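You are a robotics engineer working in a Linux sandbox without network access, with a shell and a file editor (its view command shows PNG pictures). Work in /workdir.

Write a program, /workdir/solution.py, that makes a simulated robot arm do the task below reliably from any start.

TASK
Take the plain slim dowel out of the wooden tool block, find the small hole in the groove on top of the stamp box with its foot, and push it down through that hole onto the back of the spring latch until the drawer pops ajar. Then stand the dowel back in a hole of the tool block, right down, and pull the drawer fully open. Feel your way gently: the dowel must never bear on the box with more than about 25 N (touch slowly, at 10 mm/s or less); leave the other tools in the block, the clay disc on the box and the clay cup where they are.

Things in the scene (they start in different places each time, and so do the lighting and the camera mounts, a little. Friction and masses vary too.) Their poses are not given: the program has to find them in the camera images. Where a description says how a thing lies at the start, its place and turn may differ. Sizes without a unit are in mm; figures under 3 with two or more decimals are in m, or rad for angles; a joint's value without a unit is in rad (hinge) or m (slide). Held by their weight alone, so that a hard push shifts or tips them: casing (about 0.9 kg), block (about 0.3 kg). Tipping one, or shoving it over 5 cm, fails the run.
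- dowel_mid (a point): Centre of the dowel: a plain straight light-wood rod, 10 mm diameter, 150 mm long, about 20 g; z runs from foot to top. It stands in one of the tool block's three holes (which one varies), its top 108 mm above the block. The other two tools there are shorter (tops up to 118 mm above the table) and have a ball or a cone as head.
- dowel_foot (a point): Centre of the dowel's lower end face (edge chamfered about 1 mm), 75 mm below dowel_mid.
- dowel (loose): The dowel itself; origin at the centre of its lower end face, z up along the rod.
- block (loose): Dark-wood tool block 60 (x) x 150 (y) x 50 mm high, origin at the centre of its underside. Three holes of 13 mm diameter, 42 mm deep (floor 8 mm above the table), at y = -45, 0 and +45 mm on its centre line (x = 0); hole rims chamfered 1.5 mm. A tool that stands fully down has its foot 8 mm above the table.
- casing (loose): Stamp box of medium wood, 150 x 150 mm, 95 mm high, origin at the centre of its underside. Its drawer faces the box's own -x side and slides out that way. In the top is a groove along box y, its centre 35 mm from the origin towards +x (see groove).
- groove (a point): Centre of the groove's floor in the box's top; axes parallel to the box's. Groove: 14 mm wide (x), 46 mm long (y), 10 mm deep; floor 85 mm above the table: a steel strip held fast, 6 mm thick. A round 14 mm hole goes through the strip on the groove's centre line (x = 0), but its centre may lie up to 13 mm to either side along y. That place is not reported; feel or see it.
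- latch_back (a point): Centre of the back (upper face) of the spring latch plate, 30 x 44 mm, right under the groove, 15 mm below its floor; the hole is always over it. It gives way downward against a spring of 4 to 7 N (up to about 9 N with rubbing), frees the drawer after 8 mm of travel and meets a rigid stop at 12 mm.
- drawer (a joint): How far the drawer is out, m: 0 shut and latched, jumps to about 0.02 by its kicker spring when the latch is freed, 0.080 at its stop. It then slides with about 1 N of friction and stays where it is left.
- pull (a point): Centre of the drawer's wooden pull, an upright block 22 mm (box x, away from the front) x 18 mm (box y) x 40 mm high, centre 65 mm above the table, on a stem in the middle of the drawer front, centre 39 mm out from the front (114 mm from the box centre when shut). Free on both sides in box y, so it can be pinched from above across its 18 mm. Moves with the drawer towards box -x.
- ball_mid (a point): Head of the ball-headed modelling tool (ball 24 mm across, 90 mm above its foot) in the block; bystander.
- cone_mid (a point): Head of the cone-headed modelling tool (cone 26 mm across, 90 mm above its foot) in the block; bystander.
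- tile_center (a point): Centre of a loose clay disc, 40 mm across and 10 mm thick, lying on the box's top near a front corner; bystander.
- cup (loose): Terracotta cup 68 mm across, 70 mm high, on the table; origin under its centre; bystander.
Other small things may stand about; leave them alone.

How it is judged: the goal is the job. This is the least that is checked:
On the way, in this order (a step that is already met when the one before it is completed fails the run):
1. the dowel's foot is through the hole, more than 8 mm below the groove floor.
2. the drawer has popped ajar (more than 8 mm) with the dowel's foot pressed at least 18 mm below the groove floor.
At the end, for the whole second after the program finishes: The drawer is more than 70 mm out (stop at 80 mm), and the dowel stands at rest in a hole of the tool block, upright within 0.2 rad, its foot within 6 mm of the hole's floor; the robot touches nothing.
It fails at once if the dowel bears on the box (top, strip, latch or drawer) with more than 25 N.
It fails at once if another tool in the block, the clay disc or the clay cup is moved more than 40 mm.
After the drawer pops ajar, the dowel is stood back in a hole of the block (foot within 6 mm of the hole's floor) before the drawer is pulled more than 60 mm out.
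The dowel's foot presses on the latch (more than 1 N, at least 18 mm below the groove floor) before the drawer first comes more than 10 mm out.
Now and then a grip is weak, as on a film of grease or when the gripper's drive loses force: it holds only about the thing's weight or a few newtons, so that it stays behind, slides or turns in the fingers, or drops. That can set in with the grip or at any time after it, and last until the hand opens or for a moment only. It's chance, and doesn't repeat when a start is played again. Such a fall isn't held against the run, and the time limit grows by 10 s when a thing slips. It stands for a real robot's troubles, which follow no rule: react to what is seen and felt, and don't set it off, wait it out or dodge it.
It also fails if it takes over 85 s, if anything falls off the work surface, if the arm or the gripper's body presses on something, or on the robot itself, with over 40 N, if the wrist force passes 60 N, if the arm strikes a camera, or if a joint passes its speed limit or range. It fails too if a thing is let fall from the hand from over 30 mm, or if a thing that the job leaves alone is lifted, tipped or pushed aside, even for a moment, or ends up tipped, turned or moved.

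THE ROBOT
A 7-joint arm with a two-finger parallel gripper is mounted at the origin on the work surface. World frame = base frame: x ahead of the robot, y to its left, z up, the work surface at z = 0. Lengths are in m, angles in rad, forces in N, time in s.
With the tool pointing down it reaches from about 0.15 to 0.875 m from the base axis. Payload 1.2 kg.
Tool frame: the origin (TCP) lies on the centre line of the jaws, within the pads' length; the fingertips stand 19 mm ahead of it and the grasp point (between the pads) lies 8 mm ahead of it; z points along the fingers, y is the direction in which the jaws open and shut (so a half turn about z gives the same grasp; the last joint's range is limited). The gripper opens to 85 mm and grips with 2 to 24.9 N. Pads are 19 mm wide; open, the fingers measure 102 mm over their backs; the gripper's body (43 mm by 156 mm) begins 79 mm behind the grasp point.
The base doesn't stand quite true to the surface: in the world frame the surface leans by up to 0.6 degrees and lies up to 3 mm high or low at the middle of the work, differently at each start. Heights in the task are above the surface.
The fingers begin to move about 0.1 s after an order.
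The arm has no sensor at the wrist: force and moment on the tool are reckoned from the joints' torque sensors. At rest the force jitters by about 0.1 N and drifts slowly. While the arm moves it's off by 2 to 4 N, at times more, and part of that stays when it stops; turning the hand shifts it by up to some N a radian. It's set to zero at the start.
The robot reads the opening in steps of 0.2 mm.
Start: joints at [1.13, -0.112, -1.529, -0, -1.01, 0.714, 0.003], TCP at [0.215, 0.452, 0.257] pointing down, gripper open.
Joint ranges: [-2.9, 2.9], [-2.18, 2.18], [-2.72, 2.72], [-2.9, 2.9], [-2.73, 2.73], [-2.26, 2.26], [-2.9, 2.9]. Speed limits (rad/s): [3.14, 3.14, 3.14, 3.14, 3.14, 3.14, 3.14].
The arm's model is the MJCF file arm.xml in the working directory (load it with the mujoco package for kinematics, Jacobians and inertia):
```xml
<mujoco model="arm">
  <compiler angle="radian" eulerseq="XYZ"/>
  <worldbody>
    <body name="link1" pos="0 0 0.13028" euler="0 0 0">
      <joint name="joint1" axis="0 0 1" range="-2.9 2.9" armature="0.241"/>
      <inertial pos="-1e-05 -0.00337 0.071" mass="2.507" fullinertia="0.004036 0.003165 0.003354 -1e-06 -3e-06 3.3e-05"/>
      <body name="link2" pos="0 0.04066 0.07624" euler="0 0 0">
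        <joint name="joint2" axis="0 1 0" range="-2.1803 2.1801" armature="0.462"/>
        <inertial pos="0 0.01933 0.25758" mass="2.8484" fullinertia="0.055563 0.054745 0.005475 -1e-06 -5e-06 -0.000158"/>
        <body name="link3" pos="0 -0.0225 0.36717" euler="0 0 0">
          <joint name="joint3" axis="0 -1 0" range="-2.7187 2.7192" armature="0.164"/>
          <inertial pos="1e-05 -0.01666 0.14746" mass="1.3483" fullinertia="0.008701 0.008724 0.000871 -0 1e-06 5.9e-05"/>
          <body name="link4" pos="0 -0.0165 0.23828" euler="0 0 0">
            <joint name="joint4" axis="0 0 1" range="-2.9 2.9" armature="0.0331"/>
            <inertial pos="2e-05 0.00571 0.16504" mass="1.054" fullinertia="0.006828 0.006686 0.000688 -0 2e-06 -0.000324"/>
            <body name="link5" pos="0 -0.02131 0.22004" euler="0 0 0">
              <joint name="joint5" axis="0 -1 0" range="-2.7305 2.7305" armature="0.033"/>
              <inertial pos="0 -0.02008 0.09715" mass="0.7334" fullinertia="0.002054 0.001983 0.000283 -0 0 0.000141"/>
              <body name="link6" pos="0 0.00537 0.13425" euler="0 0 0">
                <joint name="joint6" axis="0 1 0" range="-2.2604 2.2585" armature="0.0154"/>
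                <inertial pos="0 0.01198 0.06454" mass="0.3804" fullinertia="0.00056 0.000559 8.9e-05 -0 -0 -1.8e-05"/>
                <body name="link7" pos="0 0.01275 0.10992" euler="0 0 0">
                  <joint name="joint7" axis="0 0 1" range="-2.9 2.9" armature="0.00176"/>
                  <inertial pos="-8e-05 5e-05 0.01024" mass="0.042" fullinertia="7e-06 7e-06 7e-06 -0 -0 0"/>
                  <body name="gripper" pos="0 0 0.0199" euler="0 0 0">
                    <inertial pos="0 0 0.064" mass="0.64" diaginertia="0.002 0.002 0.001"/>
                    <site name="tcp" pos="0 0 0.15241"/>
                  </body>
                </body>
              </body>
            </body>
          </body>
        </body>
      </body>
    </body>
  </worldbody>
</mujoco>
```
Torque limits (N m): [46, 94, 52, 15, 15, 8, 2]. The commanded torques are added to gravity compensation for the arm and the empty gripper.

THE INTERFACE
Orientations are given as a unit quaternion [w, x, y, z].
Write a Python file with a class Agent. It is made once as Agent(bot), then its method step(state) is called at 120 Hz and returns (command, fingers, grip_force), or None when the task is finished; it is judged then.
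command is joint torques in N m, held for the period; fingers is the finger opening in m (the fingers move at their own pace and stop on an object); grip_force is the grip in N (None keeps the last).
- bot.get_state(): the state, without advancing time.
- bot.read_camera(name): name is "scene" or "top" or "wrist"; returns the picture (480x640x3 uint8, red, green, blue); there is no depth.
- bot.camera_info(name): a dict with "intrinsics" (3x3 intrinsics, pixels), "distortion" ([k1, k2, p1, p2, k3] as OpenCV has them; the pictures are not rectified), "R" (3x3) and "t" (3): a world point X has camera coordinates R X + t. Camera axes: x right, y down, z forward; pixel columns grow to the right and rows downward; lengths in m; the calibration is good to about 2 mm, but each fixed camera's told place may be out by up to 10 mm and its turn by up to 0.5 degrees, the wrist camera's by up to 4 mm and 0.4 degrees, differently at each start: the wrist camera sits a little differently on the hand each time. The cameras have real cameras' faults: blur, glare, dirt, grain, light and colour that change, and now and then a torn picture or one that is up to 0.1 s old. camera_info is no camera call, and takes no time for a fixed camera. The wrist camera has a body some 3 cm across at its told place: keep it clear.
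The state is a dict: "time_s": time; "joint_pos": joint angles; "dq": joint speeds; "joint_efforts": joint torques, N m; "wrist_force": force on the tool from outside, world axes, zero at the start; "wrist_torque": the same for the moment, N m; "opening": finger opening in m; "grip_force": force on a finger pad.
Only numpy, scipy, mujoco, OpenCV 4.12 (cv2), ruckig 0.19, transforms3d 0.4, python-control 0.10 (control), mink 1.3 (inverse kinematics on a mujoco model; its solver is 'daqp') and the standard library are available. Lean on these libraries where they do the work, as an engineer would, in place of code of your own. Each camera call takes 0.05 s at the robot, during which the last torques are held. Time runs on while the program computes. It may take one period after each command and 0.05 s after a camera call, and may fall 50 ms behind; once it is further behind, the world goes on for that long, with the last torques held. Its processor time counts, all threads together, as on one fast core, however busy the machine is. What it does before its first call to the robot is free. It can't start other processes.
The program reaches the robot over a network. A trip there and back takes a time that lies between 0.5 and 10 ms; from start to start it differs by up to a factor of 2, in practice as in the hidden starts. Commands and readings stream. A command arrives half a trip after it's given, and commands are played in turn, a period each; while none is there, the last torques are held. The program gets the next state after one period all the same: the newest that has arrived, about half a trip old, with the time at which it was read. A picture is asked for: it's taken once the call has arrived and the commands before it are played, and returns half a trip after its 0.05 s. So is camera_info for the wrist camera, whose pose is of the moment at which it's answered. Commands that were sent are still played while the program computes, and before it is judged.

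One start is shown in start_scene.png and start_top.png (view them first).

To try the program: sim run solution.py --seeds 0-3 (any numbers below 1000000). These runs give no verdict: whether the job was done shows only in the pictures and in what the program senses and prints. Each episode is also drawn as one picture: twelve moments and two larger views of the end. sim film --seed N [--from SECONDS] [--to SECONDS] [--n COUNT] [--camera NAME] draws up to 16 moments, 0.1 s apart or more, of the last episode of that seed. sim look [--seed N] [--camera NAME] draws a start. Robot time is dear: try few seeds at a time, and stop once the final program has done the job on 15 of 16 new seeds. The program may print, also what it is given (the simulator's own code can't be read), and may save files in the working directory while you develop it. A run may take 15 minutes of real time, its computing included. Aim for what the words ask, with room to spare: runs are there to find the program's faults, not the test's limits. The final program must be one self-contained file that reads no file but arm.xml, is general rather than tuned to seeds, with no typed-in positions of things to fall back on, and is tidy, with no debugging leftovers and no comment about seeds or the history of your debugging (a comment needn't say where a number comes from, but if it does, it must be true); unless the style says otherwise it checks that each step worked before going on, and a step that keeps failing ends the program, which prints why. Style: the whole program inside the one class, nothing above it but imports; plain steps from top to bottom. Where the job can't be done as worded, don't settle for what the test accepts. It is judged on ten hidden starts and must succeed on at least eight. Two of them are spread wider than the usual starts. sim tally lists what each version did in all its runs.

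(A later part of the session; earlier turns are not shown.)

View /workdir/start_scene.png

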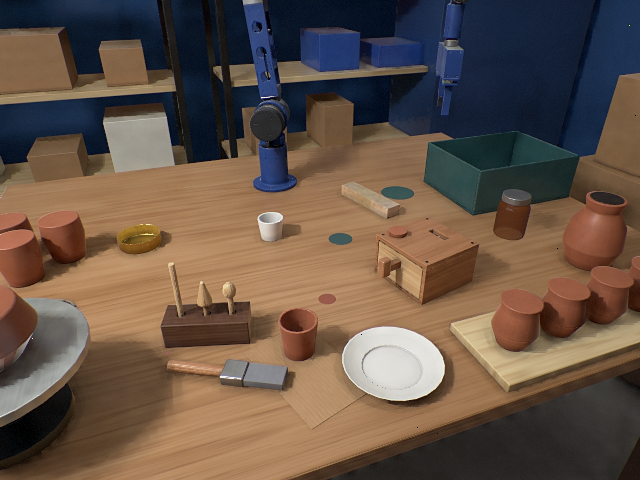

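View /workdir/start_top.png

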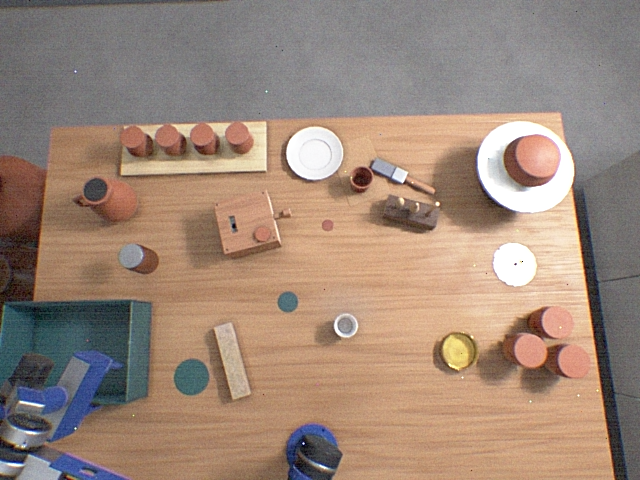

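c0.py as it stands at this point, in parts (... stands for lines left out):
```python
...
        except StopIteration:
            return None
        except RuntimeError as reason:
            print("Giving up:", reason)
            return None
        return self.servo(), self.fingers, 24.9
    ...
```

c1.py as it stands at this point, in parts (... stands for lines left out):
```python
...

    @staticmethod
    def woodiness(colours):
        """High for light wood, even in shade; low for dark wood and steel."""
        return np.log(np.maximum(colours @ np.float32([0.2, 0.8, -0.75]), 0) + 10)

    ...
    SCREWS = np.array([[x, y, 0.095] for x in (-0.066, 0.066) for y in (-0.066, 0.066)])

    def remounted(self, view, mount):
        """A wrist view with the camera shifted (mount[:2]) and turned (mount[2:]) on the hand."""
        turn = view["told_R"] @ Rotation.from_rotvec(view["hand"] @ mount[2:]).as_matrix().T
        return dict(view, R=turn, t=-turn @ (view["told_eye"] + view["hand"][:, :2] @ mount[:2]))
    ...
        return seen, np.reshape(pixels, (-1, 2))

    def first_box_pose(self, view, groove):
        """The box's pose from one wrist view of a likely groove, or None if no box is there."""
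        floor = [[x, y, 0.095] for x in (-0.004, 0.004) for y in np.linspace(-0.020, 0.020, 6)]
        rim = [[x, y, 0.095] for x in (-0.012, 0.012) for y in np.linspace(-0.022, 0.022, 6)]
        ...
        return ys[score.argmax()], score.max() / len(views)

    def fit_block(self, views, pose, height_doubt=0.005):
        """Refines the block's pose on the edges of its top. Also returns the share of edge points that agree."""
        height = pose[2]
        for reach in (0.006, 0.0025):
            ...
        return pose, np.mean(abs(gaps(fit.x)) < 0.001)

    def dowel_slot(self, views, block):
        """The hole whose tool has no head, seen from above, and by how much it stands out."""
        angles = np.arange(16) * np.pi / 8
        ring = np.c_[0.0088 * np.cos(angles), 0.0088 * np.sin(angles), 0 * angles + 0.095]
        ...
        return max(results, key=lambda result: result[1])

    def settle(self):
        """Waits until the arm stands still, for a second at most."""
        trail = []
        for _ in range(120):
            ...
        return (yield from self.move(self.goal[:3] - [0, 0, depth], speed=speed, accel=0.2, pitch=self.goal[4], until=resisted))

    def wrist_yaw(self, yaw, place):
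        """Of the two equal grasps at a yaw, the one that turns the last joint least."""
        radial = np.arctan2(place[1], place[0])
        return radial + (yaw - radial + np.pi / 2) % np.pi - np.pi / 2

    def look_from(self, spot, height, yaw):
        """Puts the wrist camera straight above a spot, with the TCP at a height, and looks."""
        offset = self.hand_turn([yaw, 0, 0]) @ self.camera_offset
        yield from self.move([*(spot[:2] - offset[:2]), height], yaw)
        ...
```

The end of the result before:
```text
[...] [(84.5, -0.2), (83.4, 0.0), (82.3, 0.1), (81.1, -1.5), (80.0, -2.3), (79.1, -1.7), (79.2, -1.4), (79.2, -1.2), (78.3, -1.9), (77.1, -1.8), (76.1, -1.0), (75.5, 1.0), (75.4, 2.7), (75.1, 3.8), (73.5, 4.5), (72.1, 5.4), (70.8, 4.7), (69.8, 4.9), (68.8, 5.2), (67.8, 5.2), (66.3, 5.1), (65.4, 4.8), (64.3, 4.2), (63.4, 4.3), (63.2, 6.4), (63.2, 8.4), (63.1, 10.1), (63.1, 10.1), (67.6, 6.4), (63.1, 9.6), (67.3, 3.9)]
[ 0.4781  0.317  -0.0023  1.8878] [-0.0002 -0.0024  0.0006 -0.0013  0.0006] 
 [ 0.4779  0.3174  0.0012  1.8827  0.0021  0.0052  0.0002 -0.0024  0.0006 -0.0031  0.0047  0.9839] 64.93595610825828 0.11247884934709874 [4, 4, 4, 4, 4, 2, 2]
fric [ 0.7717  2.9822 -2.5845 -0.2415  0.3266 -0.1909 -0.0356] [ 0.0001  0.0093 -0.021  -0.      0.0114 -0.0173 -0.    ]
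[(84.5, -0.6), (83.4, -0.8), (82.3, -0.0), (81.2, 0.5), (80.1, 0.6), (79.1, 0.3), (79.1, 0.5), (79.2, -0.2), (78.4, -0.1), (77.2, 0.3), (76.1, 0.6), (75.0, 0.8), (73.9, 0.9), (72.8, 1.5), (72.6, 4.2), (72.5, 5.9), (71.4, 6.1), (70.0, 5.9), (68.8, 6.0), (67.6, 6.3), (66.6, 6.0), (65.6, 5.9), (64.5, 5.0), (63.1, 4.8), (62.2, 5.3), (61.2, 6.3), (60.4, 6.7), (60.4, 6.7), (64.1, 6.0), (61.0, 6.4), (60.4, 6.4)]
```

```bash
cd /workdir; cat > solution.py <<'E'
import cv2
import mink
import mujoco
import numpy as np
from ruckig import InputParameter, Ruckig, Trajectory
from scipy.optimize import least_squares
from scipy.spatial.transform import Rotation


class Agent:
    """Opens the stamp box with the dowel. job() lists the steps; each `yield` is one control period.

    A pose is (x, y, z, yaw). A view is a picture with its calibration. A hold says how the dowel
    sits in the hand: its (x, y) at the grasp point, the reach from there to its foot, and its lean
    about the jaws' axis.
    """

    DT = 1 / 120
    GRIP_FORCE = 24.9
    DOWN = np.diag([-1.0, 1.0, -1.0])

    # Joint servo. The friction values were measured on the arm; the dry part is kept a little low.
    DRY_FRICTION = np.array([0.72, 2.8, 2.3, 0.22, 0.27, 0.155, 0.028])
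    WET_FRICTION = np.array([1.3, 1.9, 1.6, 0.8, 0.85, 0.7, 0.22])
    BANDWIDTH = 22 * np.array([0.65, 1, 1, 0.8, 1, 0.8, 1])
    EXTRA_STIFFNESS = np.array([0, 0, 0, 15.0, 25.0, 22.0, 7.0])
    LINK_TRUST = np.array([1.5, 10, 10, 4, 10, 2, 3])
    GEAR_PLAY = 0.005
    LAG = 1.3 * DT

    # Sizes in the things' own frames. The screws were measured in wrist pictures.
    BOX_TOP, GROOVE_FLOOR, LATCH, LATCH_STOP, GROOVE_X = 0.095, 0.085, 0.070, 0.058, 0.035
    SCREWS = np.array([[x, y, 0.095] for x in (-0.065, 0.065) for y in (-0.065, 0.065)])
    BLOCK_TOP, SLOT_FLOOR, SLOTS = 0.050, 0.008, (-0.045, 0.0, 0.045)
    DOWEL_LENGTH, DOWEL_RADIUS = 0.150, 0.005
    GRASP_POINT = 0.008
    NORMAL_HOLD = np.array([0.0, 0.0, 0.097, 0.0])
    CARRY_HEIGHT = 0.150

    def __init__(self, bot):
        cv2.setNumThreads(1)
        self.bot = bot
        self.model = mujoco.MjModel.from_xml_path("arm.xml")
        self.data = mujoco.MjData(self.model)
        self.ik = mink.Configuration(self.model)
        self.tcp_task = mink.FrameTask("tcp", "site", 1.0, 0.5)
        self.posture_task = mink.PostureTask(self.model, np.array([0.1, 1, 1, 3, 1, 1, 0.1]) * 1e-3, gain=0.01)
        self.ik_limits = [mink.ConfigurationLimit(self.model, min_distance_from_limits=0.08)]

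        self.state = bot.get_state()
        self.motors = np.array(self.state["joint_pos"])
        self.ik.update(self.motors)
        self.posture_task.set_target(self.ik.q)
        place, turn = self.tcp()
        self.goal = np.r_[place, Rotation.from_matrix(turn @ self.DOWN).as_euler("ZYX")]
        self.speed, self.accel, self.integral = np.zeros((3, 7))
        self.resting = False
        self.fingers = 0.085

        self.camera_offset = turn.T @ (self.eye(bot.camera_info("wrist")) - place)
        self.mount = np.zeros(5)
        self.box = self.hole = self.block = self.slot = None
        self.hold = self.NORMAL_HOLD
        self.script = self.job()

    def step(self, state):
        self.state = state
        try:
            next(self.script)
        except StopIteration:
            return None
        torque = self.servo()
        return np.zeros(7) if self.resting else torque, self.fingers, self.GRIP_FORCE

    # ---------------------------------------------------------------------------------- the job

    def job(self):
        try:
            fixed = [(yield from self.look("top")), (yield from self.look("scene"))]
            yield from self.find_box(fixed)
            yield from self.find_block(fixed)
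            yield from self.take_dowel()
            yield from self.free_latch()
            yield from self.return_dowel()
            yield from self.pull_drawer()
            print("Done: the drawer is open and the dowel stands in the block.")
        except RuntimeError as reason:
            print("Giving up:", reason)
        yield from self.settle()
        self.resting = True
        yield

    def find_box(self, fixed):
        """Finds the box and its hole. Turning the hand above it also shows how the camera is mounted."""
        for groove in self.dark_bars(fixed, self.BOX_TOP, (0.008, 0.024), 0.026, 0.004, 3):
            for height, turn in ((0.21, np.pi / 2), (0.24, 0.0)):
                view = yield from self.look_from(groove, height, self.wrist_yaw(groove[3] + turn, groove))
                box = self.first_box_pose(view, groove)
                if box is None:
                    continue
                views, spot = [view], self.on(box, [0.020, 0, 0])
                for swing in (1.3, -1.3):
                    views.append((yield from self.look_from(spot, 0.19, np.arctan2(spot[1], spot[0]) + swing)))
                box, mount, agreeing = self.fit_box(views, box)
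                if agreeing >= 7:
                    self.box, self.mount = box, mount
                    self.hole = self.find_hole([self.remounted(view, mount) for view in views], box)
                    return
        raise RuntimeError("the stamp box was not found")

    def find_block(self, fixed):
        """Finds the tool block and the hole in which the dowel stands."""
        guesses = []
        for bar in self.dark_bars(fixed, 0.035, (0.035, 0.075), 0.018, 0.008, 16):
            if np.hypot(*(bar - self.box)[:2]) > 0.14:
                fits = [self.best_block(view, bar, 0.036, 0.006) for view in fixed]
                guesses.append((sum(max(score, 0) for score, _ in fits), max(fits, key=lambda fit: fit[0])[1]))
        for _, guess in sorted(guesses, key=lambda guess: -guess[0])[:4]:
            guess[2] = self.box[2]
            view = yield from self.look_from(guess, 0.26, self.wrist_yaw(guess[3] + np.pi / 2, guess))
            score, block = self.best_block(view, guess, 0.051, 0.003)
            if score < 0.25:
                continue
            block, _ = self.fit_block([view], block)
            views, yaw = [view], self.wrist_yaw(block[3] + np.pi / 2, block)
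            for along in (-0.045, 0.045):
                spot = block[:3] + self.hand_turn([yaw, 0, 0])[:, 0] * along
                views.append((yield from self.look_from(spot, 0.205, yaw)))
            block, agreement = self.fit_block(views, block)
            slot, margin = self.dowel_slot(views, block)
            if agreement > 0.45 and margin > 0.08:
                self.block, self.slot = block, slot
                return
        raise RuntimeError("the tool block with the dowel was not found")

    def take_dowel(self):
        """Draws the dowel out of the block, gripping anew if it does not come along."""
        floor, yaw = self.slot_floor(), self.block_yaw()
        self.hold, self.fingers = self.NORMAL_HOLD, 0.040
        yield from self.move_foot(floor + [0, 0, 0.090], yaw)
        for _ in range(4):
            yield from self.grip_dowel(floor, yaw)
            yield from self.move_foot(floor + [0, 0, 0.049], yaw, speed=0.06)
            if self.holding() and not self.slipped((yield from self.look())):
                return
            print("The dowel did not come out of the block as gripped.")
            if self.holding():
                yield from self.press(self.tcp()[0][2] - self.hand_place(floor, yaw, self.NORMAL_HOLD)[2], 5.0, 0.025)
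        raise RuntimeError("the dowel could not be drawn out of the block")

    def free_latch(self):
        """Feels the dowel into the hole and presses the latch until the drawer is seen ajar."""
        yaw = self.wrist_yaw(self.box[3] + np.pi / 2, self.box)
        yield from self.carry(self.over_hole(0, 0, 0), yaw)
        for attempt in range(4):
            yield from self.hover(self.over_hole(0, 0, self.BOX_TOP + 0.007), yaw)
            view = yield from self.look()
            self.box = self.track_box(view)
            self.slipped(view)
            if (yield from self.feel_for_hole(yaw)):
                lowest = self.box[2] + self.BOX_TOP + 0.032
                yield from self.press(self.goal[2] - lowest, 13.0 + min(attempt, 2))
            view = yield from self.leave_hole(yaw)
            if self.drawer_out(view) is not None:
                return
            print("The drawer is still shut.")
        raise RuntimeError("the latch did not free the drawer")

    def feel_for_hole(self, yaw):
        """Touches down about the hole's seen place until the foot passes the strip. Returns whether it did."""
        across = [0.0025, -0.0025, 0.005, -0.005, 0.0075, -0.0075]
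        along = [y for k in range(1, 9) for y in (0.003 * k, -0.003 * k) if abs(self.hole + y) < 0.0155]
        x, y, start = 0.0, 0.0, self.BOX_TOP + 0.005
        for _ in range(8):
            yield from self.move_foot(self.over_hole(x, y, start), yaw, speed=0.03)
            _, foot = yield from self.press(start - self.LATCH - 0.005, 6.0)
            level = foot[2] - self.box[2]
            if level < self.GROOVE_FLOOR - 0.006:
                return True
            print(f"The dowel met the box {level * 1000:.0f} mm above the table; trying beside that.")
            start = level + 0.004
            yield from self.move_foot(self.over_hole(x, y, start), yaw, speed=0.03)
            if level > self.GROOVE_FLOOR + 0.005 and across:
                x = across.pop(0)
            else:
                y = along.pop(0)
        return False

    def leave_hole(self, yaw):
        """Lifts the dowel clear of the box, gripping anew if it stays behind. Returns the last view."""
        for _ in range(3):
            place = self.foot()
            yield from self.move_foot([*place[:2], self.box[2] + self.BOX_TOP + 0.007], yaw, speed=0.05)
            view = yield from self.look()
            reach = self.hold[2]
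            self.slipped(view)
            if self.holding() and self.hold[2] < reach + 0.012:
                return view
            print("The dowel stayed behind in the box.")
            if self.holding():
                yield from self.press(self.foot()[2] - self.box[2] - self.LATCH + 0.002, 3.0)
            yield from self.grip_dowel(np.r_[place[:2], self.box[2] + self.LATCH], yaw)
        raise RuntimeError("the dowel could not be drawn out of the box")

    def return_dowel(self):
        """Stands the dowel back in its hole, lets go, and checks that it stands right down."""
        yaw = self.block_yaw()
        view = yield from self.carry(self.slot_floor(), yaw)
        yield from self.hover(self.slot_floor() + [0, 0, 0.049], yaw)
        self.slipped((yield from self.look()))
        for x, y in 0.004 * np.array([(0, 0), (0, 1), (0, -1), (1, 0), (-1, 0), (0, 2), (0, -2), (1, 1), (-1, -1)]):
            above = self.on(self.block, [x, self.slot + y, self.BLOCK_TOP + 0.006])
            yield from self.move_foot(above, yaw, speed=0.04)
            blocked, foot = yield from self.press(0.018, 6.0, 0.010)
            if not blocked:
                blocked, foot = yield from self.press(0.044, 5.0, 0.020)
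            if foot[2] - self.block[2] < self.SLOT_FLOOR + 0.009:
                break
            print("The dowel did not go down into the block; trying beside that.")
            yield from self.move_foot(above, yaw, speed=0.04)
            self.slipped((yield from self.look()))
        else:
            raise RuntimeError("the dowel would not go into the block")
        yield from self.set_fingers(0.040)
        yield from self.move([*self.goal[:2], self.block[2] + 0.205], speed=0.25)
        for _ in range(2):
            if self.dowel_stands((yield from self.look())):
                return
            yield from self.move(self.goal[:3] + self.on([0, 0, 0, self.block[3]], [0.040, 0, 0]))
        raise RuntimeError("the dowel is not seen standing in the block")

    def pull_drawer(self):
        """Pinches the pull and draws the drawer to its stop, until it is seen to be there."""
        yaw = self.wrist_yaw(self.box[3], self.box)
        for attempt in range(5):
            view = yield from self.look_from(self.on(self.box, [-0.100 - 0.005 * attempt, 0, 0]), 0.205, yaw)
            self.box = self.track_box(view)
            travel = self.drawer_out(view)
            if travel is None:
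                continue
            if travel > 0.076:
                return
            pull = self.on(self.box, [-0.114 - travel, 0, 0.083])
            self.fingers = 0.042
            yield from self.move(pull + [0, 0, 0.040])
            yield from self.wait(0.15)
            if (yield from self.press(0.040, 12.0, 0.06))[0]:
                print("The fingers met something above the pull.")
            else:
                yield from self.set_fingers(0.0)
                if 0.014 < self.state["opening"] < 0.022:
                    yield from self.move(self.on(self.box, [-0.114 - 0.0795, 0, 0.083]), speed=0.04, accel=0.2)
                    yield from self.wait(0.15)
                yield from self.set_fingers(0.042)
            yield from self.move([*self.goal[:2], self.box[2] + 0.150], speed=0.25)
        raise RuntimeError("the drawer is not seen fully open")

    # ------------------------------------------------------------------------ handling the dowel

    def slot_floor(self):
        return self.on(self.block, [0, self.slot, self.SLOT_FLOOR])

    def block_yaw(self):
        """The hand's yaw that keeps the jaws across the row of tools."""
        return self.wrist_yaw(self.block[3] + np.pi / 2, self.block)

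    def over_hole(self, x, y, height):
        return self.on(self.box, [self.GROOVE_X + x, self.hole + y, height])

    def dowel_in_hand(self, holds):
        """The dowel's foot, and the direction from foot to top, in the tool frame."""
        x, y, reach, lean = np.asarray(holds).T
        up = -np.stack([np.sin(lean), 0 * lean, np.cos(lean)], -1)
        return np.stack([x, y, 0 * x + self.GRASP_POINT], -1) - up * np.asarray(reach)[..., None], up

    def foot(self):
        place, turn = self.tcp()
        return place + turn @ self.dowel_in_hand(self.hold)[0]

    def hand_place(self, foot, yaw, hold):
        """Where the TCP must be for the dowel to stand upright with its foot at a place."""
        return foot - self.hand_turn([yaw, -hold[3], 0]) @ self.dowel_in_hand(hold)[0]

    def move_foot(self, foot, yaw, **options):
        return (yield from self.move(self.hand_place(foot, yaw, self.hold), yaw, -self.hold[3], **options))

    def holding(self):
        return 0.007 < self.state["opening"] < 0.013

    def grip_dowel(self, foot, yaw):
        """Opens the hand and grips the dowel that stands with its foot at a place."""
        yield from self.set_fingers(max(self.fingers, 0.030))
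        self.hold = self.NORMAL_HOLD
        yield from self.move_foot(foot, yaw, speed=0.15)
        yield from self.settle()
        yield from self.set_fingers(0.0)

    def slipped(self, view):
        """Whether the dowel is seen to have moved in the fingers; if so, the new hold is taken over."""
        if not self.holding():
            return True
        seen = self.find_hold(view)
        shift = self.dowel_in_hand(seen)[0] - self.dowel_in_hand(self.hold)[0]
        if abs(shift[0]) < 0.0045 and abs(shift[2]) < 0.008:
            return False
        print(f"The dowel's foot has moved by {np.round(shift * 1000)} mm in the hand.")
        self.hold = seen * [1, 0, 1, 1]
        return True

    def carry(self, place, yaw):
        """Carries the dowel over everything to above a place, and sees there how it is held."""
        yield from self.move_foot([*self.foot()[:2], self.CARRY_HEIGHT], self.goal[3], speed=0.3)
        yield from self.move_foot([*place[:2], self.CARRY_HEIGHT], yaw)
        self.slipped((yield from self.look()))
        if not self.holding():
            raise RuntimeError("the dowel has dropped")

    def hover(self, place, yaw):
        yield from self.move_foot([*place[:2], max(place[2], self.foot()[2])], yaw, speed=0.1)
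        yield from self.move_foot(place, yaw, speed=0.12)

    # ------------------------------------------------------------------------------------ moving

    def tcp(self):
        self.data.qpos[:] = self.state["joint_pos"]
        mujoco.mj_kinematics(self.model, self.data)
        return self.data.site_xpos[0].copy(), self.data.site_xmat[0].reshape(3, 3).copy()

    def hand_turn(self, angles):
        return Rotation.from_euler("ZYX", angles).as_matrix() @ self.DOWN

    @staticmethod
    def wrist_yaw(yaw, place):
        """Of the two equal grasps at a yaw, the one that turns the last joint least."""
        radial = np.arctan2(place[1], place[0])
        return radial + (yaw - radial + np.pi / 2) % np.pi - np.pi / 2

    def servo(self):
        """The joint torques that make the hand follow self.goal (x, y, z, yaw, pitch, roll)."""
        self.tcp_task.set_target(mink.SE3.from_rotation_and_translation(
            mink.SO3.from_matrix(self.hand_turn(self.goal[3:])), self.goal[:3]))
        speed = mink.solve_ik(self.ik, [self.tcp_task, self.posture_task], self.DT, "daqp",
                              damping=1e-7, limits=self.ik_limits)
        speed /= max(1.0, np.abs(speed).max() / 2.5)
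        self.ik.integrate_inplace(speed, self.DT)
        self.accel += 0.6 * (np.clip((speed - self.speed) / self.DT, -12, 12) - self.accel)
        self.speed = speed

        # The gears have play, with joint_pos read behind it and dq before it. The stiff loop closes
        # on the motors' angles (dq summed up), which are drawn slowly towards the links' angles.
        links = self.state["joint_pos"]
        self.motors += self.DT * (self.state["dq"] + self.LINK_TRUST * (links - self.motors))
        self.motors = np.clip(self.motors, links - self.GEAR_PLAY, links + self.GEAR_PLAY)
        error = self.ik.q - self.LAG * speed - self.motors
        speed_error = speed - self.LAG * self.accel - self.state["dq"]

        self.data.qpos[:] = links
        mujoco.mj_forward(self.model, self.data)
        spring, inertial = np.zeros((2, 7))
        mujoco.mj_mulM(self.model, self.data, spring, self.BANDWIDTH ** 2 * error)
        mujoco.mj_mulM(self.model, self.data, inertial, self.accel + 1.3 * self.BANDWIDTH * speed_error)
        spring += self.EXTRA_STIFFNESS * error
        self.integral = np.clip(self.integral + 2 * self.DT * spring, -0.7 * self.DRY_FRICTION, 0.7 * self.DRY_FRICTION)
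        friction = self.WET_FRICTION * speed + self.DRY_FRICTION * np.tanh((speed + 8 * error) / 0.004)
        return inertial + spring + self.integral + friction

    def move(self, place, yaw=None, pitch=0.0, speed=0.45, accel=1.2, until=None):
        """Moves the TCP to a place. Returns True if `until` cut the move short."""
        plan, path = InputParameter(6), Trajectory(6)
        plan.current_position = self.goal.tolist()
        plan.target_position = [*place, self.goal[3] if yaw is None else yaw, pitch, 0.0]
        plan.max_velocity = [speed] * 3 + [1.7, 0.8, 0.8]
        plan.max_acceleration = [accel] * 3 + [5.0, 2.5, 2.5]
        plan.max_jerk = [10.0] * 3 + [40.0, 20.0, 20.0]
        Ruckig(6).calculate(plan, path)
        for t in np.arange(self.DT, path.duration + self.DT, self.DT):
            self.goal = np.array(path.at_time(min(t, path.duration))[0])
            yield
            if until and until():
                return True
        return False

    def press(self, depth, limit, speed=0.009):
        """Lowers the hand until it feels a force, then eases off. Returns whether it did, and the foot's place."""
        forces = []
        for _ in range(20):
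            yield
            forces.append(self.state["wrist_force"][2])
        zero = np.mean(forces)

        def resisted():
            forces.append(self.state["wrist_force"][2])
            return np.mean(forces[-8:]) - zero > limit

        below = self.goal[:3] - [0, 0, max(depth, 0)]
        blocked = yield from self.move(below, None, self.goal[4], speed, 0.3, resisted)
        foot = self.foot()
        if blocked:
            yield from self.move([*self.goal[:2], self.tcp()[0][2]], None, self.goal[4], 0.04)
        return blocked, foot

    def wait(self, seconds):
        for _ in range(round(seconds / self.DT)):
            yield

    def settle(self):
        """Waits until the arm stands still, for a second at most."""
        trail = []
        for _ in range(120):
            yield
            trail.append(self.state["joint_pos"])
            if len(trail) >= 16 and np.ptp(trail[-16:], axis=0).max() < 0.0008:
                return

    def set_fingers(self, opening):
        """Orders an opening and waits until the fingers have reached it or stopped."""
        self.fingers = opening
        trail = []
        for _ in range(180):
            yield
            trail.append(self.state["opening"])
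            if abs(trail[-1] - opening) < 0.001 or len(trail) > 30 and np.ptp(trail[-12:]) < 0.0003:
                return

    # ----------------------------------------------------------------------------------- looking

    def look(self, camera="wrist"):
        """A view from the median of three pictures, which removes a torn one and much of the grain."""
        for _ in range(3):
            yield from self.settle()
            self.resting = True  # Friction holds the arm while the pictures are taken and worked on.
            yield
            before = self.tcp()[0]
            a, b, c = (self.bot.read_camera(camera) for _ in range(3))
            view = {key: np.array(value, float) for key, value in self.bot.camera_info(camera).items()}
            yield
            self.resting = False
            view["tcp"], view["hand"] = self.tcp()
            if camera != "wrist" or np.linalg.norm(view["tcp"] - before) < 0.0007:
                break
        median = np.maximum(np.minimum(a, b), np.minimum(np.maximum(a, b), c))
        view["picture"] = cv2.GaussianBlur(median.astype(np.float32), (0, 0), 0.6)
        view["told_R"], view["told_eye"] = view["R"], self.eye(view)
        return self.remounted(view, self.mount) if camera == "wrist" else view

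    def look_from(self, spot, height, yaw):
        """Puts the wrist camera straight above a spot, with the TCP at a height, and looks."""
        offset = self.hand_turn([yaw, 0, 0]) @ self.camera_offset
        yield from self.move([*(spot[:2] - offset[:2]), height], yaw)
        return (yield from self.look())

    @staticmethod
    def remounted(view, mount):
        """A wrist view with the camera shifted (mount[:2]) and turned (mount[2:]) on the hand."""
        turn = view["told_R"] @ Rotation.from_rotvec(view["hand"] @ mount[2:]).as_matrix().T
        return dict(view, R=turn, t=-turn @ (view["told_eye"] + view["hand"][:, :2] @ mount[:2]))

    @staticmethod
    def eye(view):
        return -np.transpose(view["R"]) @ view["t"]

    @staticmethod
    def on(pose, points):
        """World places of points given in the frame of a thing at a pose."""
        c, s = np.cos(pose[3]), np.sin(pose[3])
        return np.asarray(points, float) @ np.array([[c, s, 0], [-s, c, 0], [0, 0, 1]]) + pose[:3]

    @staticmethod
    def on_each(poses, points):
        """World places of a thing's points (columns) for each of many poses (rows)."""
        c, s = np.cos(poses[:, 3:]), np.sin(poses[:, 3:])
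        x, y, z = np.asarray(points).T
        return np.stack([poses[:, :1] + c * x - s * y, poses[:, 1:2] + s * x + c * y, poses[:, 2:3] + z], -1)

    @staticmethod
    def grid(xs, ys, z=0.0):
        return np.stack(np.broadcast_arrays(xs[:, None], ys[None, :], z), -1)

    @staticmethod
    def lattice(*axes):
        return np.stack(np.meshgrid(*axes), -1).reshape(-1, len(axes))

    @staticmethod
    def project(view, points):
        local = points @ view["R"].T + view["t"]
        flat = local[..., :2] / np.maximum(local[..., 2:], 1e-3)
        k1, k2, _, _, k3 = view["distortion"]
        r2 = np.minimum(flat[..., :1] ** 2 + flat[..., 1:] ** 2, 1.2)
        lens = view["intrinsics"]
        return flat * (1 + r2 * (k1 + r2 * (k2 + r2 * k3))) * np.diag(lens)[:2] + lens[:2, 2]

    def onto(self, view, pixels, height):
        """Where the rays through pixels of the (undistorted) wrist camera meet a level plane."""
        lens = view["intrinsics"]
        rays = np.c_[(pixels - lens[:2, 2]) / np.diag(lens)[:2], np.ones(len(pixels))] @ view["R"]
        eye = self.eye(view)
        return eye + rays * (height - eye[2]) / rays[:, 2:]

    def sample(self, view, points, layer="picture"):
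        """The picture's values at a 2-D array of world points."""
        pixels = self.project(view, points).astype(np.float32)
        return cv2.remap(view[layer], pixels, None, cv2.INTER_LINEAR, borderMode=cv2.BORDER_REPLICATE)

    @staticmethod
    def woodiness(colours):
        """High for light wood, even in shade; low for dark wood and steel."""
        return np.log(np.maximum(colours @ np.float32([0.2, 0.8, -0.75]), 0) + 10)

    def wood_at(self, view, poses, points):
        return self.woodiness(self.sample(view, self.on_each(poses, points)))

    def dark_bars(self, views, height, half_size, rim, cell, count):
        """The poses in reach that look most like a dark rectangle in a lighter rim (top and scene view)."""
        xs, ys = np.arange(0.10, 0.88, cell), np.arange(-0.70, 0.70, cell)
        yaws = np.arange(12) * np.pi / 12
        reach = round(np.hypot(*np.add(half_size, rim)) / cell)
        span = np.arange(-reach, reach + 1) * cell
        camera_doubt = np.ones((round(0.024 / cell) | 1,) * 2)
        total = 0
        for view, weight in zip(views, (1.0, 0.5)):
            wood = self.woodiness(self.sample(view, self.grid(xs, ys, height)))
            wood -= wood.mean()
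            scores = []
            for yaw in yaws:
                outside = np.max(abs(self.on([0, 0, 0, -yaw], self.grid(span, span))[..., :2]) - half_size, -1)
                area = (outside < rim) / np.sum(outside < rim)
                light = np.clip(0.5 + outside / cell, 0, 1)
                light -= np.sum(light * area)
                kernel = light * area / np.sqrt(np.sum(light ** 2 * area))
                spread = cv2.filter2D(wood ** 2, -1, area) - cv2.filter2D(wood, -1, area) ** 2
                score = np.maximum(cv2.filter2D(wood, -1, kernel), 0) ** 2 / (abs(spread) + 0.02 ** 2)
                scores.append(cv2.dilate(score, camera_doubt) + 0.2 * score)
            total = total + weight * np.array(scores)
        total *= np.hypot(xs[:, None], ys) < 0.82
        found = []
        for _ in range(count):
            k, i, j = np.unravel_index(total.argmax(), total.shape)
            found.append(np.array([xs[i], ys[j], 0.0, yaws[k]]))
            total *= np.hypot(xs[:, None] - xs[i], ys - ys[j]) > 0.07
        return found

    # ---------------------------------------------------------------------------- seeing the box

    def find_screws(self, view, box, reach):
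        """Indices and pixels of the box's corner screws that show near where a pose puts them."""
        cell = 0.0004
        span = np.arange(-reach - 0.006, reach + 0.006, cell)
        around = [(round(14 * np.cos(a)), round(14 * np.sin(a))) for a in np.arange(8) * np.pi / 4]
        seen, pixels = [], []
        for index, screw in enumerate(self.SCREWS):
            points = self.on(box, screw + self.grid(span, span))
            wood = cv2.GaussianBlur(self.woodiness(self.sample(view, points)), (0, 0), 0.0015 / cell)
            spot = (np.min([np.roll(wood, shift, (0, 1)) for shift in around], 0) - wood)[15:-15, 15:-15]
            if spot.max() > 0.08:
                i, j = np.add(np.unravel_index(spot.argmax(), spot.shape), 15)
                near = np.s_[i - 12:i + 13, j - 12:j + 13]
                weight = np.maximum(wood[i, j] + 0.6 * spot.max() - wood[near], 0)
                seen.append(index)
                pixels.append(self.project(view, np.tensordot(weight, points[near], 2) / weight.sum()))
        return seen, np.reshape(pixels, (-1, 2))

    def pose_from_screws(self, view, box, reach, doubt):
        """The box's pose near a guess from one view, and how many screws agree with it."""
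        seen, pixels = self.find_screws(view, box, reach)

        def gaps(pose):
            return self.project(view, self.on(pose, self.SCREWS[seen])) - pixels

        pose = box
        for loss in ("soft_l1", "cauchy"):
            pose = least_squares(lambda p: np.r_[gaps(p).ravel() / 0.5, (p - box) / doubt], pose,
                                 loss=loss, x_scale=0.01, max_nfev=25).x
        return pose, np.sum(np.linalg.norm(gaps(pose), axis=1) < 1.5)

    def first_box_pose(self, view, groove):
        """The box's pose from one wrist view of a likely groove, or None if no box is there."""
        floor = self.lattice([-0.004, 0.004], np.linspace(-0.020, 0.020, 6), self.BOX_TOP)
        rim = np.r_[self.lattice([-0.012, 0.012], np.linspace(-0.022, 0.022, 6), self.BOX_TOP),
                    self.lattice([-0.004, 0.0, 0.004], [-0.028, 0.028], self.BOX_TOP)]
        for count, step, turn in ((13, 0.003, 0.05), (4, 0.001, 0.02)):
            span = np.arange(-count, count + 1) * step
            poses = groove + self.lattice(span, span, 0.0, np.arange(-6, 7) * turn)
            outer = self.wood_at(view, poses, rim)
            groove = poses[np.argmax(outer.mean(1) - outer.std(1) - self.wood_at(view, poses, floor).mean(1))]
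        fits = []
        for yaw in (groove[3], groove[3] + np.pi):
            box = np.r_[self.on([*groove[:3], yaw], [-self.GROOVE_X, 0, 0]), yaw]
            fits.append(self.pose_from_screws(view, box, 0.012, [0.005, 0.005, 0.008, 0.1]))
        box, agreeing = max(fits, key=lambda fit: fit[1])
        return box if agreeing >= 3 else None

    def fit_box(self, views, box):
        """The box's pose and the camera's mounting error from the screws in all views, and how many agree."""
        marks = [self.find_screws(view, box, 0.012) for view in views]

        def gaps(p):
            screws = self.on(p[:4], self.SCREWS + np.outer(self.SCREWS[:, :2] @ p[4:6], [0, 0, 1]))
            return np.concatenate([self.project(self.remounted(view, p[6:]), screws[seen]) - pixels
                                   for view, (seen, pixels) in zip(views, marks)])

        best, doubt = np.r_[box, np.zeros(7)], [0.01, 0.01, 0.004, 0.004, 0.004, 0.004, 0.004]
        for loss in ("soft_l1", "cauchy"):
            best = least_squares(lambda p: np.r_[gaps(p).ravel() / 0.4, p[4:] / doubt], best,
                                 loss=loss, x_scale=0.01, max_nfev=25).x
        return best[:4], best[6:], np.sum(np.linalg.norm(gaps(best), axis=1) < 1.0)

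    def track_box(self, view):
        """The box's pose as a later view shows it, in case it has been nudged."""
        box, agreeing = self.pose_from_screws(view, self.box, 0.010, [0.004, 0.004, 0.0001, 0.03])
        return box if agreeing >= 3 else self.box

    def find_hole(self, views, box):
        """The hole's place along the groove: the darkest disc with lighter steel at both of its ends."""
        ys = np.arange(-0.0136, 0.0137, 0.0002)
        poses = np.c_[self.on(box, self.lattice(self.GROOVE_X, ys, self.GROOVE_FLOOR)), 0 * ys + box[3]]
        arcs = np.r_[np.linspace(-0.55, 0.55, 7), np.pi + np.linspace(-0.55, 0.55, 7)]
        ring = np.c_[np.sin(arcs), np.cos(arcs), 0 * arcs]
        score = 0
        for view in views:
            inner, outer = (np.log(self.sample(view, self.on_each(poses, r * ring)).mean(-1) + 10)
                            for r in (0.0055, 0.0085))
            ends = (outer - inner).reshape(-1, 2, 7).mean(2)
            score = score + ends.mean(1) + ends.min(1)
        return ys[score.argmax()]

    def drawer_out(self, view):
        """How far out the drawer's front shows as a light bar, or None if it does not show."""
        travels = np.arange(0.012, 0.088, 0.0005)
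        poses = np.c_[self.on(self.box, self.lattice(-travels, 0.0, 0.085)), 0 * travels + self.box[3]]

        def contrast(light, dark):
            light, dark = (np.log(self.sample(view, self.on_each(poses, self.lattice(*axes, 0.0)))[..., 1:].mean(-1) + 15)
                           for axes in (light, dark))
            return np.median(np.tanh((light - dark) / 0.25), 1)

        ys, xs = np.r_[-0.050:-0.019:0.006, 0.020:0.051:0.006], [-0.072, -0.069, -0.066]
        outer, inner = contrast((-0.0732, ys), (-0.0772, ys)), contrast((-0.0652, ys), (-0.0605, ys))
        ends = (contrast((xs, 0.062), (xs, 0.069)) + contrast((xs, -0.062), (xs, -0.069))) / 2
        score = (outer + inner + np.minimum(outer, inner) + ends) / 4
        self.note("drawer", travels[score.argmax()], score.max(), outer[score.argmax()], inner[score.argmax()])
        return travels[score.argmax()] if score.max() > 0.3 else None

    # -------------------------------------------------------------------------- seeing the block

    def block_outline(self, view, block):
        """Eight points on each side of the block's outline as a view sees it, and their outward normals."""
        eye = self.on([0, 0, 0, -block[3]], self.eye(view) - block[:3])
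        half, points, normals = (0.030, 0.075), [], []
        for axis, sign in ((0, 1), (0, -1), (1, 1), (1, -1)):
            for share in np.linspace(-0.8, 0.8, 8):
                point = np.array([0, 0, 0.0 if sign * eye[axis] > half[axis] else self.BLOCK_TOP])
                point[axis], point[1 - axis] = sign * half[axis], share * half[1 - axis]
                points.append(point)
                normals.append(sign * np.eye(3)[axis])
        return np.array(points), np.array(normals)

    def best_block(self, view, guess, reach, step):
        """The score and pose near a guess that look most like a dark block with three light tools."""
        span = np.arange(-reach, reach + step / 2, step)
        tools = self.lattice(0.0, self.SLOTS, [0.075, 0.090, 0.105])
        fits = []
        for turn in np.arange(-3, 4) * 0.1:
            poses = guess + self.lattice(span, span, 0.0, turn)
            points, normals = self.block_outline(view, poses[len(poses) // 2])
            inner, outer = (self.wood_at(view, poses, points + normals * gap * step) for gap in (-1.2, 1.2))
            dark = np.median(inner, 1)[:, None]
            sides = np.tanh((outer - inner) / 0.3).reshape(-1, 4, 8).mean(2)
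            light = np.tanh((self.wood_at(view, poses, tools) - dark) / 0.3)
            score = (2 * sides.mean(1) + sides.min(1) + light.mean(1)) / 4 - 0.5 * np.median(abs(inner - dark), 1)
            fits.append((score.max(), poses[score.argmax()]))
        return max(fits, key=lambda fit: fit[0])

    def fit_block(self, views, block):
        """Refines the block's pose on the edges of its top. Also returns the share of edge points that agree."""
        for reach in (0.007, 0.003):
            span = np.arange(-reach - 0.001, reach + 0.0011, 0.00025)
            edges, weights = [], []
            for view in views:
                points, normals = self.block_outline(view, block)
                points, normals = points[points[:, 2] > 0], normals[points[:, 2] > 0]
                lines = points[:, None] + normals[:, None] * span[:, None]
                along = np.cross(normals, [0, 0, 1])[:, None]
                colours = np.mean([self.sample(view, self.on(block, lines + along * d)) for d in (-0.002, 0, 0.002)], 0)
                tone = np.exp(self.woodiness(colours) / 2)
                rise = tone[:, 8:] - tone[:, :-8]
                found = lines[np.arange(len(lines)), rise.argmax(1) + 4]
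                edges.append((view, points, normals, self.project(view, self.on(block, found))))
                weights.extend(np.clip(rise.max(1) / (np.percentile(rise.max(1), 70) + 1e-6), 0.05, 1) / 0.0005)

            def gaps(p):
                return np.concatenate([
                    np.sum((self.on([0, 0, 0, -p[3]], self.onto(view, pixels, p[2] + self.BLOCK_TOP) - p[:3]) - points)
                           * normals, 1) - p[4] for view, points, normals, pixels in edges])

            # The fifth unknown is how far blur shifts all edges outward.
            best = np.r_[block, 0]
            for loss in ("soft_l1", "arctan"):
                best = least_squares(lambda p: np.r_[gaps(p) * weights, (p[2] - self.box[2]) / 0.004, p[4] / 0.0003],
                                     best, loss=loss, f_scale=1.5, x_scale=0.001, max_nfev=12).x
            block = best[:4]
        return block, np.mean(abs(gaps(best)) < 0.001)

    def dowel_slot(self, views, block):
        """The hole whose tool has no head, seen from above, and by how much it stands out."""
        angles = np.arange(16) * np.pi / 8
        ring = np.c_[0.0088 * np.cos(angles), 0.0088 * np.sin(angles), 0 * angles + 0.095]
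        heads = [np.mean([np.percentile(self.wood_at(view, block[None], ring + [0, y, 0]), 30) for view in views])
                 for y in self.SLOTS]
        order = np.argsort(heads)
        return self.SLOTS[order[0]], heads[order[1]] - heads[order[0]]

    # -------------------------------------------------------------------------- seeing the dowel

    @staticmethod
    def with_edges(view):
        """Adds each pixel's edge, as a vector of limited length at twice the angle of its normal."""
        tone = np.log(view["picture"] + 15)
        gx, gy = cv2.Sobel(tone, -1, 1, 0) / 8, cv2.Sobel(tone, -1, 0, 1) / 8
        edges = np.dstack([np.sum(gx * gx - gy * gy, -1), np.sum(2 * gx * gy, -1)])
        size = np.linalg.norm(edges, axis=-1, keepdims=True) + 1e-9
        return dict(view, edges=edges * np.tanh(np.sqrt(size) / 0.12) / size)

    def dowel_scores(self, view, feet, ups, hidden=0.0):
        """How well edges outline a dowel for each foot and direction: at its flanks, foot and top."""
        tops = feet + self.DOWEL_LENGTH * ups
        side = np.cross(feet - self.eye(view), ups)
        side /= np.linalg.norm(side, axis=1, keepdims=True)
        away = np.cross(ups, side)
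        along = np.arctan2(*(self.project(view, tops) - self.project(view, feet)).T[::-1])[:, None]

        def edge(points, normal):
            found = self.sample(view, points, "edges")
            return np.mean(found[..., 0] * np.cos(2 * normal) + found[..., 1] * np.sin(2 * normal), 1)

        stations = feet[:, None] + ups[:, None] * np.linspace(hidden + 0.003, self.DOWEL_LENGTH - 0.003, 16)[:, None]
        flanks = [edge(stations + sign * self.DOWEL_RADIUS * side[:, None], along + np.pi / 2) for sign in (-1, 1)]
        arc = np.linspace(-0.9, 0.9, 5)
        rim = 0.0046 * (away[:, None] * np.cos(arc)[:, None] + side[:, None] * np.sin(arc)[:, None])
        within, beyond = (self.woodiness(self.sample(view, feet[:, None] - rim * share)) for share in (0.6, 1.4))
        foot = (edge(feet[:, None] - rim, along + arc) + np.tanh((within - beyond) / 0.3).mean(1)) / 2
        top = edge(tops[:, None] + rim, along + arc) + 0.5 * edge(tops[:, None] - rim, along + arc)
        return np.mean(flanks, 0), foot, top

    def find_hold(self, view):
        """The hold that best explains a wrist view, with a mild preference for the one believed so far."""
        view, believed, steps = self.with_edges(view), self.hold, np.arange(-4, 5)

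        def best(*axes):
            holds = self.lattice(*axes)
            feet, ups = self.dowel_in_hand(holds)
            flanks, foot, top = self.dowel_scores(view, view["tcp"] + feet @ view["hand"].T, ups @ view["hand"].T)
            change = (holds - believed) / [0.003, 0.001, 0.005, 0.03]
            scores = flanks + 0.25 * foot + 0.15 * top - 0.03 * np.log1p(change ** 2).sum(1)
            return holds[scores.argmax()], scores.max()

        near = best(believed[0] + steps * 0.001, 0.0, believed[2] + steps * 0.0015, believed[3] + steps * 0.012)
        far = best(steps * 0.002, 0.0, np.arange(0.064, 0.160, 0.004), believed[3] + np.arange(-14, 15) * 0.025)
        fits = [best(hold[0] + steps * 0.0005, steps[1:-1] * 0.0004, hold[2] + steps * 0.0008, hold[3] + steps * 0.005)
                for hold, _ in (near, far)]
        self.note("hold", *max(fits, key=lambda fit: fit[1]))
        return max(fits, key=lambda fit: fit[1])[0]

    def dowel_stands(self, view):
        """Whether a wrist view shows the dowel in its hole in the block, right down."""
        leans = np.arange(-8, 9) * 0.011
        x, y, lift = self.lattice(leans, leans, np.arange(-0.008, 0.046, 0.003)).T
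        ups = np.c_[x, y, np.sqrt(1 - x * x - y * y)]
        feet = self.slot_floor() + [0, 0, 0.021] + ups * (lift - 0.021)[:, None]
        flanks, _, top = self.dowel_scores(self.with_edges(view), feet, ups, hidden=0.045)
        best = np.argmax(flanks + 0.25 * top - 2 * abs(lift))
        self.note("stands", flanks[best], top[best], x[best], y[best], lift[best])
        return flanks[best] > 0.25 and lift[best] < 0.015

    def note(self, *a):
        pass
E
cat > dev.txt <<'E'


import pickle,time,os
np.set_printoptions(precision=4,suppress=True,linewidth=200)
Base=Agent
class Agent(Base):
    def __init__(s,bot):
        s.log=[];s.views=[];s.notes={};s.minf=0; super().__init__(bot)
    def note(s,k,*a): print('%.1f'%s.state['time_s'],k,np.round(np.hstack(a).astype(float),4).tolist())
    def look(s,*a,**k):
        v=yield from super().look(*a,**k)
        s.views.append(dict(v,picture=v['picture'].round().astype('u1'),time=s.state['time_s'],opening=s.state['opening'],hold=s.hold,box=s.box)); return v
    def press(s,*a,**k):
        r=yield from super().press(*a,**k); b=s.box if np.hypot(*(r[1][:2]-s.box[:2]))<np.hypot(*(r[1][:2]-s.block[:2])) else s.block
        if r[0]: s.note('press',a[1],r[1][2]-b[2])
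        return r
    def fit_box(s,*a): r=super().fit_box(*a); s.note('box',*r); return r
    def fit_block(s,*a):
        r=super().fit_block(*a)
        if len(a[0])>1: s.note('block',*r,*s.dowel_slot(a[0],r[0]))
        return r
    def best_block(s,v,*a):
        r=super().best_block(v,*a)
        if a[-1]<.005: s.note('bscore',r[0])
        return r
    def step(s,st):
        try: r=super().step(st)
        except Exception:
            import traceback; print(traceback.format_exc()); r=None
        if r is None:
            fn='d/s_%05d.pkl'%(int(time.time()*10+os.getpid())%100000); print(fn)
            for k in ('box','block','mount','hole','slot'): s.notes[k]=getattr(s,k)
            pickle.dump((s.log,s.views,s.notes),open(fn,'wb'))
        else: s.log.append(dict(st,tau=r[0],goal=s.goal.copy(),p=s.data.site_xpos[0].copy(),qr=s.ik.q.copy()))
        return r
E
cat solution.py dev.txt > dev.py; sim run dev.py --seeds 2-5
```

```text
seed 2: ran (49.55 s, 1.27 s of it while the program computed)
  peaks (forces smoothed over 0.04 s; joint_speed as a share of its limit): {'wrist_N': 15.39, 'joint_speed': 0.66}
  printed:
    8.1 box [0.6214, 0.253, 0.0018, 1.2855, -0.0017, 0.0015, -0.0, -0.0006, -0.0013, 12.0]
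    10.9 bscore [0.4853]
    13.4 block [0.6281, -0.2222, -0.0016, 2.9634, 0.7604, 0.0, 0.2999]
    16.9 hold [-0.001, -0.0004, 0.0993, 0.012, 1.1502]
    19.6 hold [-0.0015, -0.0004, 0.0986, 0.002, 0.9684]
    20.7 hold [-0.001, -0.0004, 0.0986, 0.002, 1.0397]
    27.3 press [13.0, 0.058]
    28.8 hold [-0.001, -0.0004, 0.0986, 0.002, 1.1279]
    28.8 drawer [0.0215, 0.9106, 0.9227, 0.9897]
    31.7 hold [-0.0015, -0.0004, 0.0992, 0.005, 1.1473]
    33.2 hold [-0.001, -0.0004, 0.0993, 0.012, 1.1408]
    37.5 press [5.0, 0.0083]
    39.1 stands [0.9117, 1.0688, 0.0, -0.044, 0.007]
    41.9 drawer [0.0235, 0.9707, 0.9864, 0.999]
    48.0 drawer [0.0795, 0.9324, 0.9536, 0.9455]
    Done: the drawer is open and the dowel stands in the block.
    d/s_69446.pkl
seed 3: ran (48.49 s, 1.32 s of it while the program computed)
  peaks (forces smoothed over 0.04 s; joint_speed as a share of its limit): {'wrist_N': 13.6, 'joint_speed': 0.67}
  printed:
    7.4 box [0.4228, 0.2136, -0.0012, 1.6299, 0.0013, 0.0005, 0.0014, -0.0, -0.0001, 12.0]
    9.8 bscore [0.4443]
    12.2 block [0.4183, -0.2287, -0.0027, 0.1871, 0.6667, 0.045, 0.4393]
    15.7 hold [-0.001, -0.0004, 0.0976, 0.005, 1.1996]
    18.5 hold [-0.001, -0.0008, 0.0971, 0.01, 0.9298]
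    19.6 hold [-0.001, -0.0008, 0.0978, 0.005, 1.0929]
    25.9 press [13.0, 0.0579]
    27.2 hold [-0.001, -0.0008, 0.0976, 0.005, 1.081]
    27.2 drawer [0.022, 0.9079, 0.9319, 0.9997]
    29.9 hold [-0.0025, -0.0004, 0.0971, 0.002, 1.2047]
    31.4 hold [-0.001, -0.0004, 0.0971, 0.007, 1.1847]
    35.6 press [5.0, 0.0083]
    37.3 stands [0.9195, 1.0556, 0.022, -0.055, 0.016]
    38.2 stands [0.7635, 0.9858, -0.022, -0.011, -0.002]
    40.8 drawer [0.025, 0.9757, 0.9874, 0.9998]
    46.8 drawer [0.077, 0.9635, 0.9826, 0.9993]
    Done: the drawer is open and the dowel stands in the block.
    d/s_69440.pkl
seed 4: ran (48.77 s, 1.31 s of it while the program computed)
  peaks (forces smoothed over 0.04 s; joint_speed as a share of its limit): {'wrist_N': 13.94, 'joint_speed': 0.66}
  printed:
    7.7 box [0.5412, 0.1668, -0.0002, 1.2816, 0.0019, 0.0002, 0.0007, -0.0009, 0.0005, 12.0]
    10.3 bscore [0.5051]
    13.0 block [0.4442, -0.2771, 0.0001, 0.2995, 0.7812, 0.0, 0.2718]
    16.6 hold [-0.001, -0.0004, 0.0986, 0.007, 1.1946]
    19.5 hold [0.0, -0.0008, 0.0992, 0.0, 1.0388]
    20.6 hold [0.0, -0.0008, 0.0992, 0.0, 1.0328]
    26.9 press [13.0, 0.0595]
    28.1 hold [-0.0005, -0.0004, 0.0986, 0.0, 1.101]
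    28.1 drawer [0.0215, 0.8428, 0.7956, 0.9988]
    31.1 hold [-0.0005, -0.0008, 0.0994, 0.002, 1.0737]
    32.8 hold [-0.0015, -0.0008, 0.0976, 0.01, 1.1802]
    36.9 press [5.0, 0.011]
    38.4 stands [0.9334, 0.8301, 0.0, 0.0, -0.002]
    41.1 drawer [0.025, 0.9396, 0.9842, 0.9997]
    47.2 drawer [0.0765, 0.9255, 0.8913, 0.9989]
    Done: the drawer is open and the dowel stands in the block.
    d/s_69464.pkl
seed 5: ran (48.39 s, 1.29 s of it while the program computed)
  peaks (forces smoothed over 0.04 s; joint_speed as a share of its limit): {'wrist_N': 12.76, 'joint_speed': 0.66}
  printed:
    7.2 box [0.5878, 0.3209, 0.0011, 1.8117, 0.0043, 0.0012, -0.0012, -0.0009, -0.0015, 12.0]
    9.8 bscore [0.6638]
    12.0 block [0.6409, -0.2056, -0.0046, 0.0437, 0.8229, 0.0, 0.2745]
    15.6 hold [-0.0005, -0.0004, 0.0976, 0.005, 1.1923]
    18.5 hold [-0.0015, -0.0004, 0.0968, 0.03, 0.9268]
    19.6 hold [0.0005, -0.0008, 0.0956, 0.007, 0.9916]
    26.1 press [13.0, 0.0571]
    27.6 hold [-0.0005, -0.0004, 0.0957, 0.002, 0.9767]
    27.6 drawer [0.0205, 0.8295, 0.835, 0.9965]
    30.6 hold [0.0, -0.0012, 0.0984, -0.005, 1.1738]
    32.1 hold [-0.0005, -0.0008, 0.0976, 0.0, 1.1994]
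    36.4 press [5.0, 0.0082]
    38.0 stands [0.801, 0.8274, -0.022, 0.011, -0.008]
    40.7 drawer [0.024, 0.9814, 0.9854, 1.0]
    46.8 drawer [0.077, 0.9568, 0.951, 0.9836]
    Done: the drawer is open and the dowel stands in the block.
    d/s_69441.pkl
seed 2 drawn, picture: /workdir/pics/film_30_2.png
seed 3 drawn, picture: /workdir/pics/film_30_3.png
seed 4 drawn, picture: /workdir/pics/film_30_4.png
seed 5 drawn, picture: /workdir/pics/film_30_5.png
4 run
```

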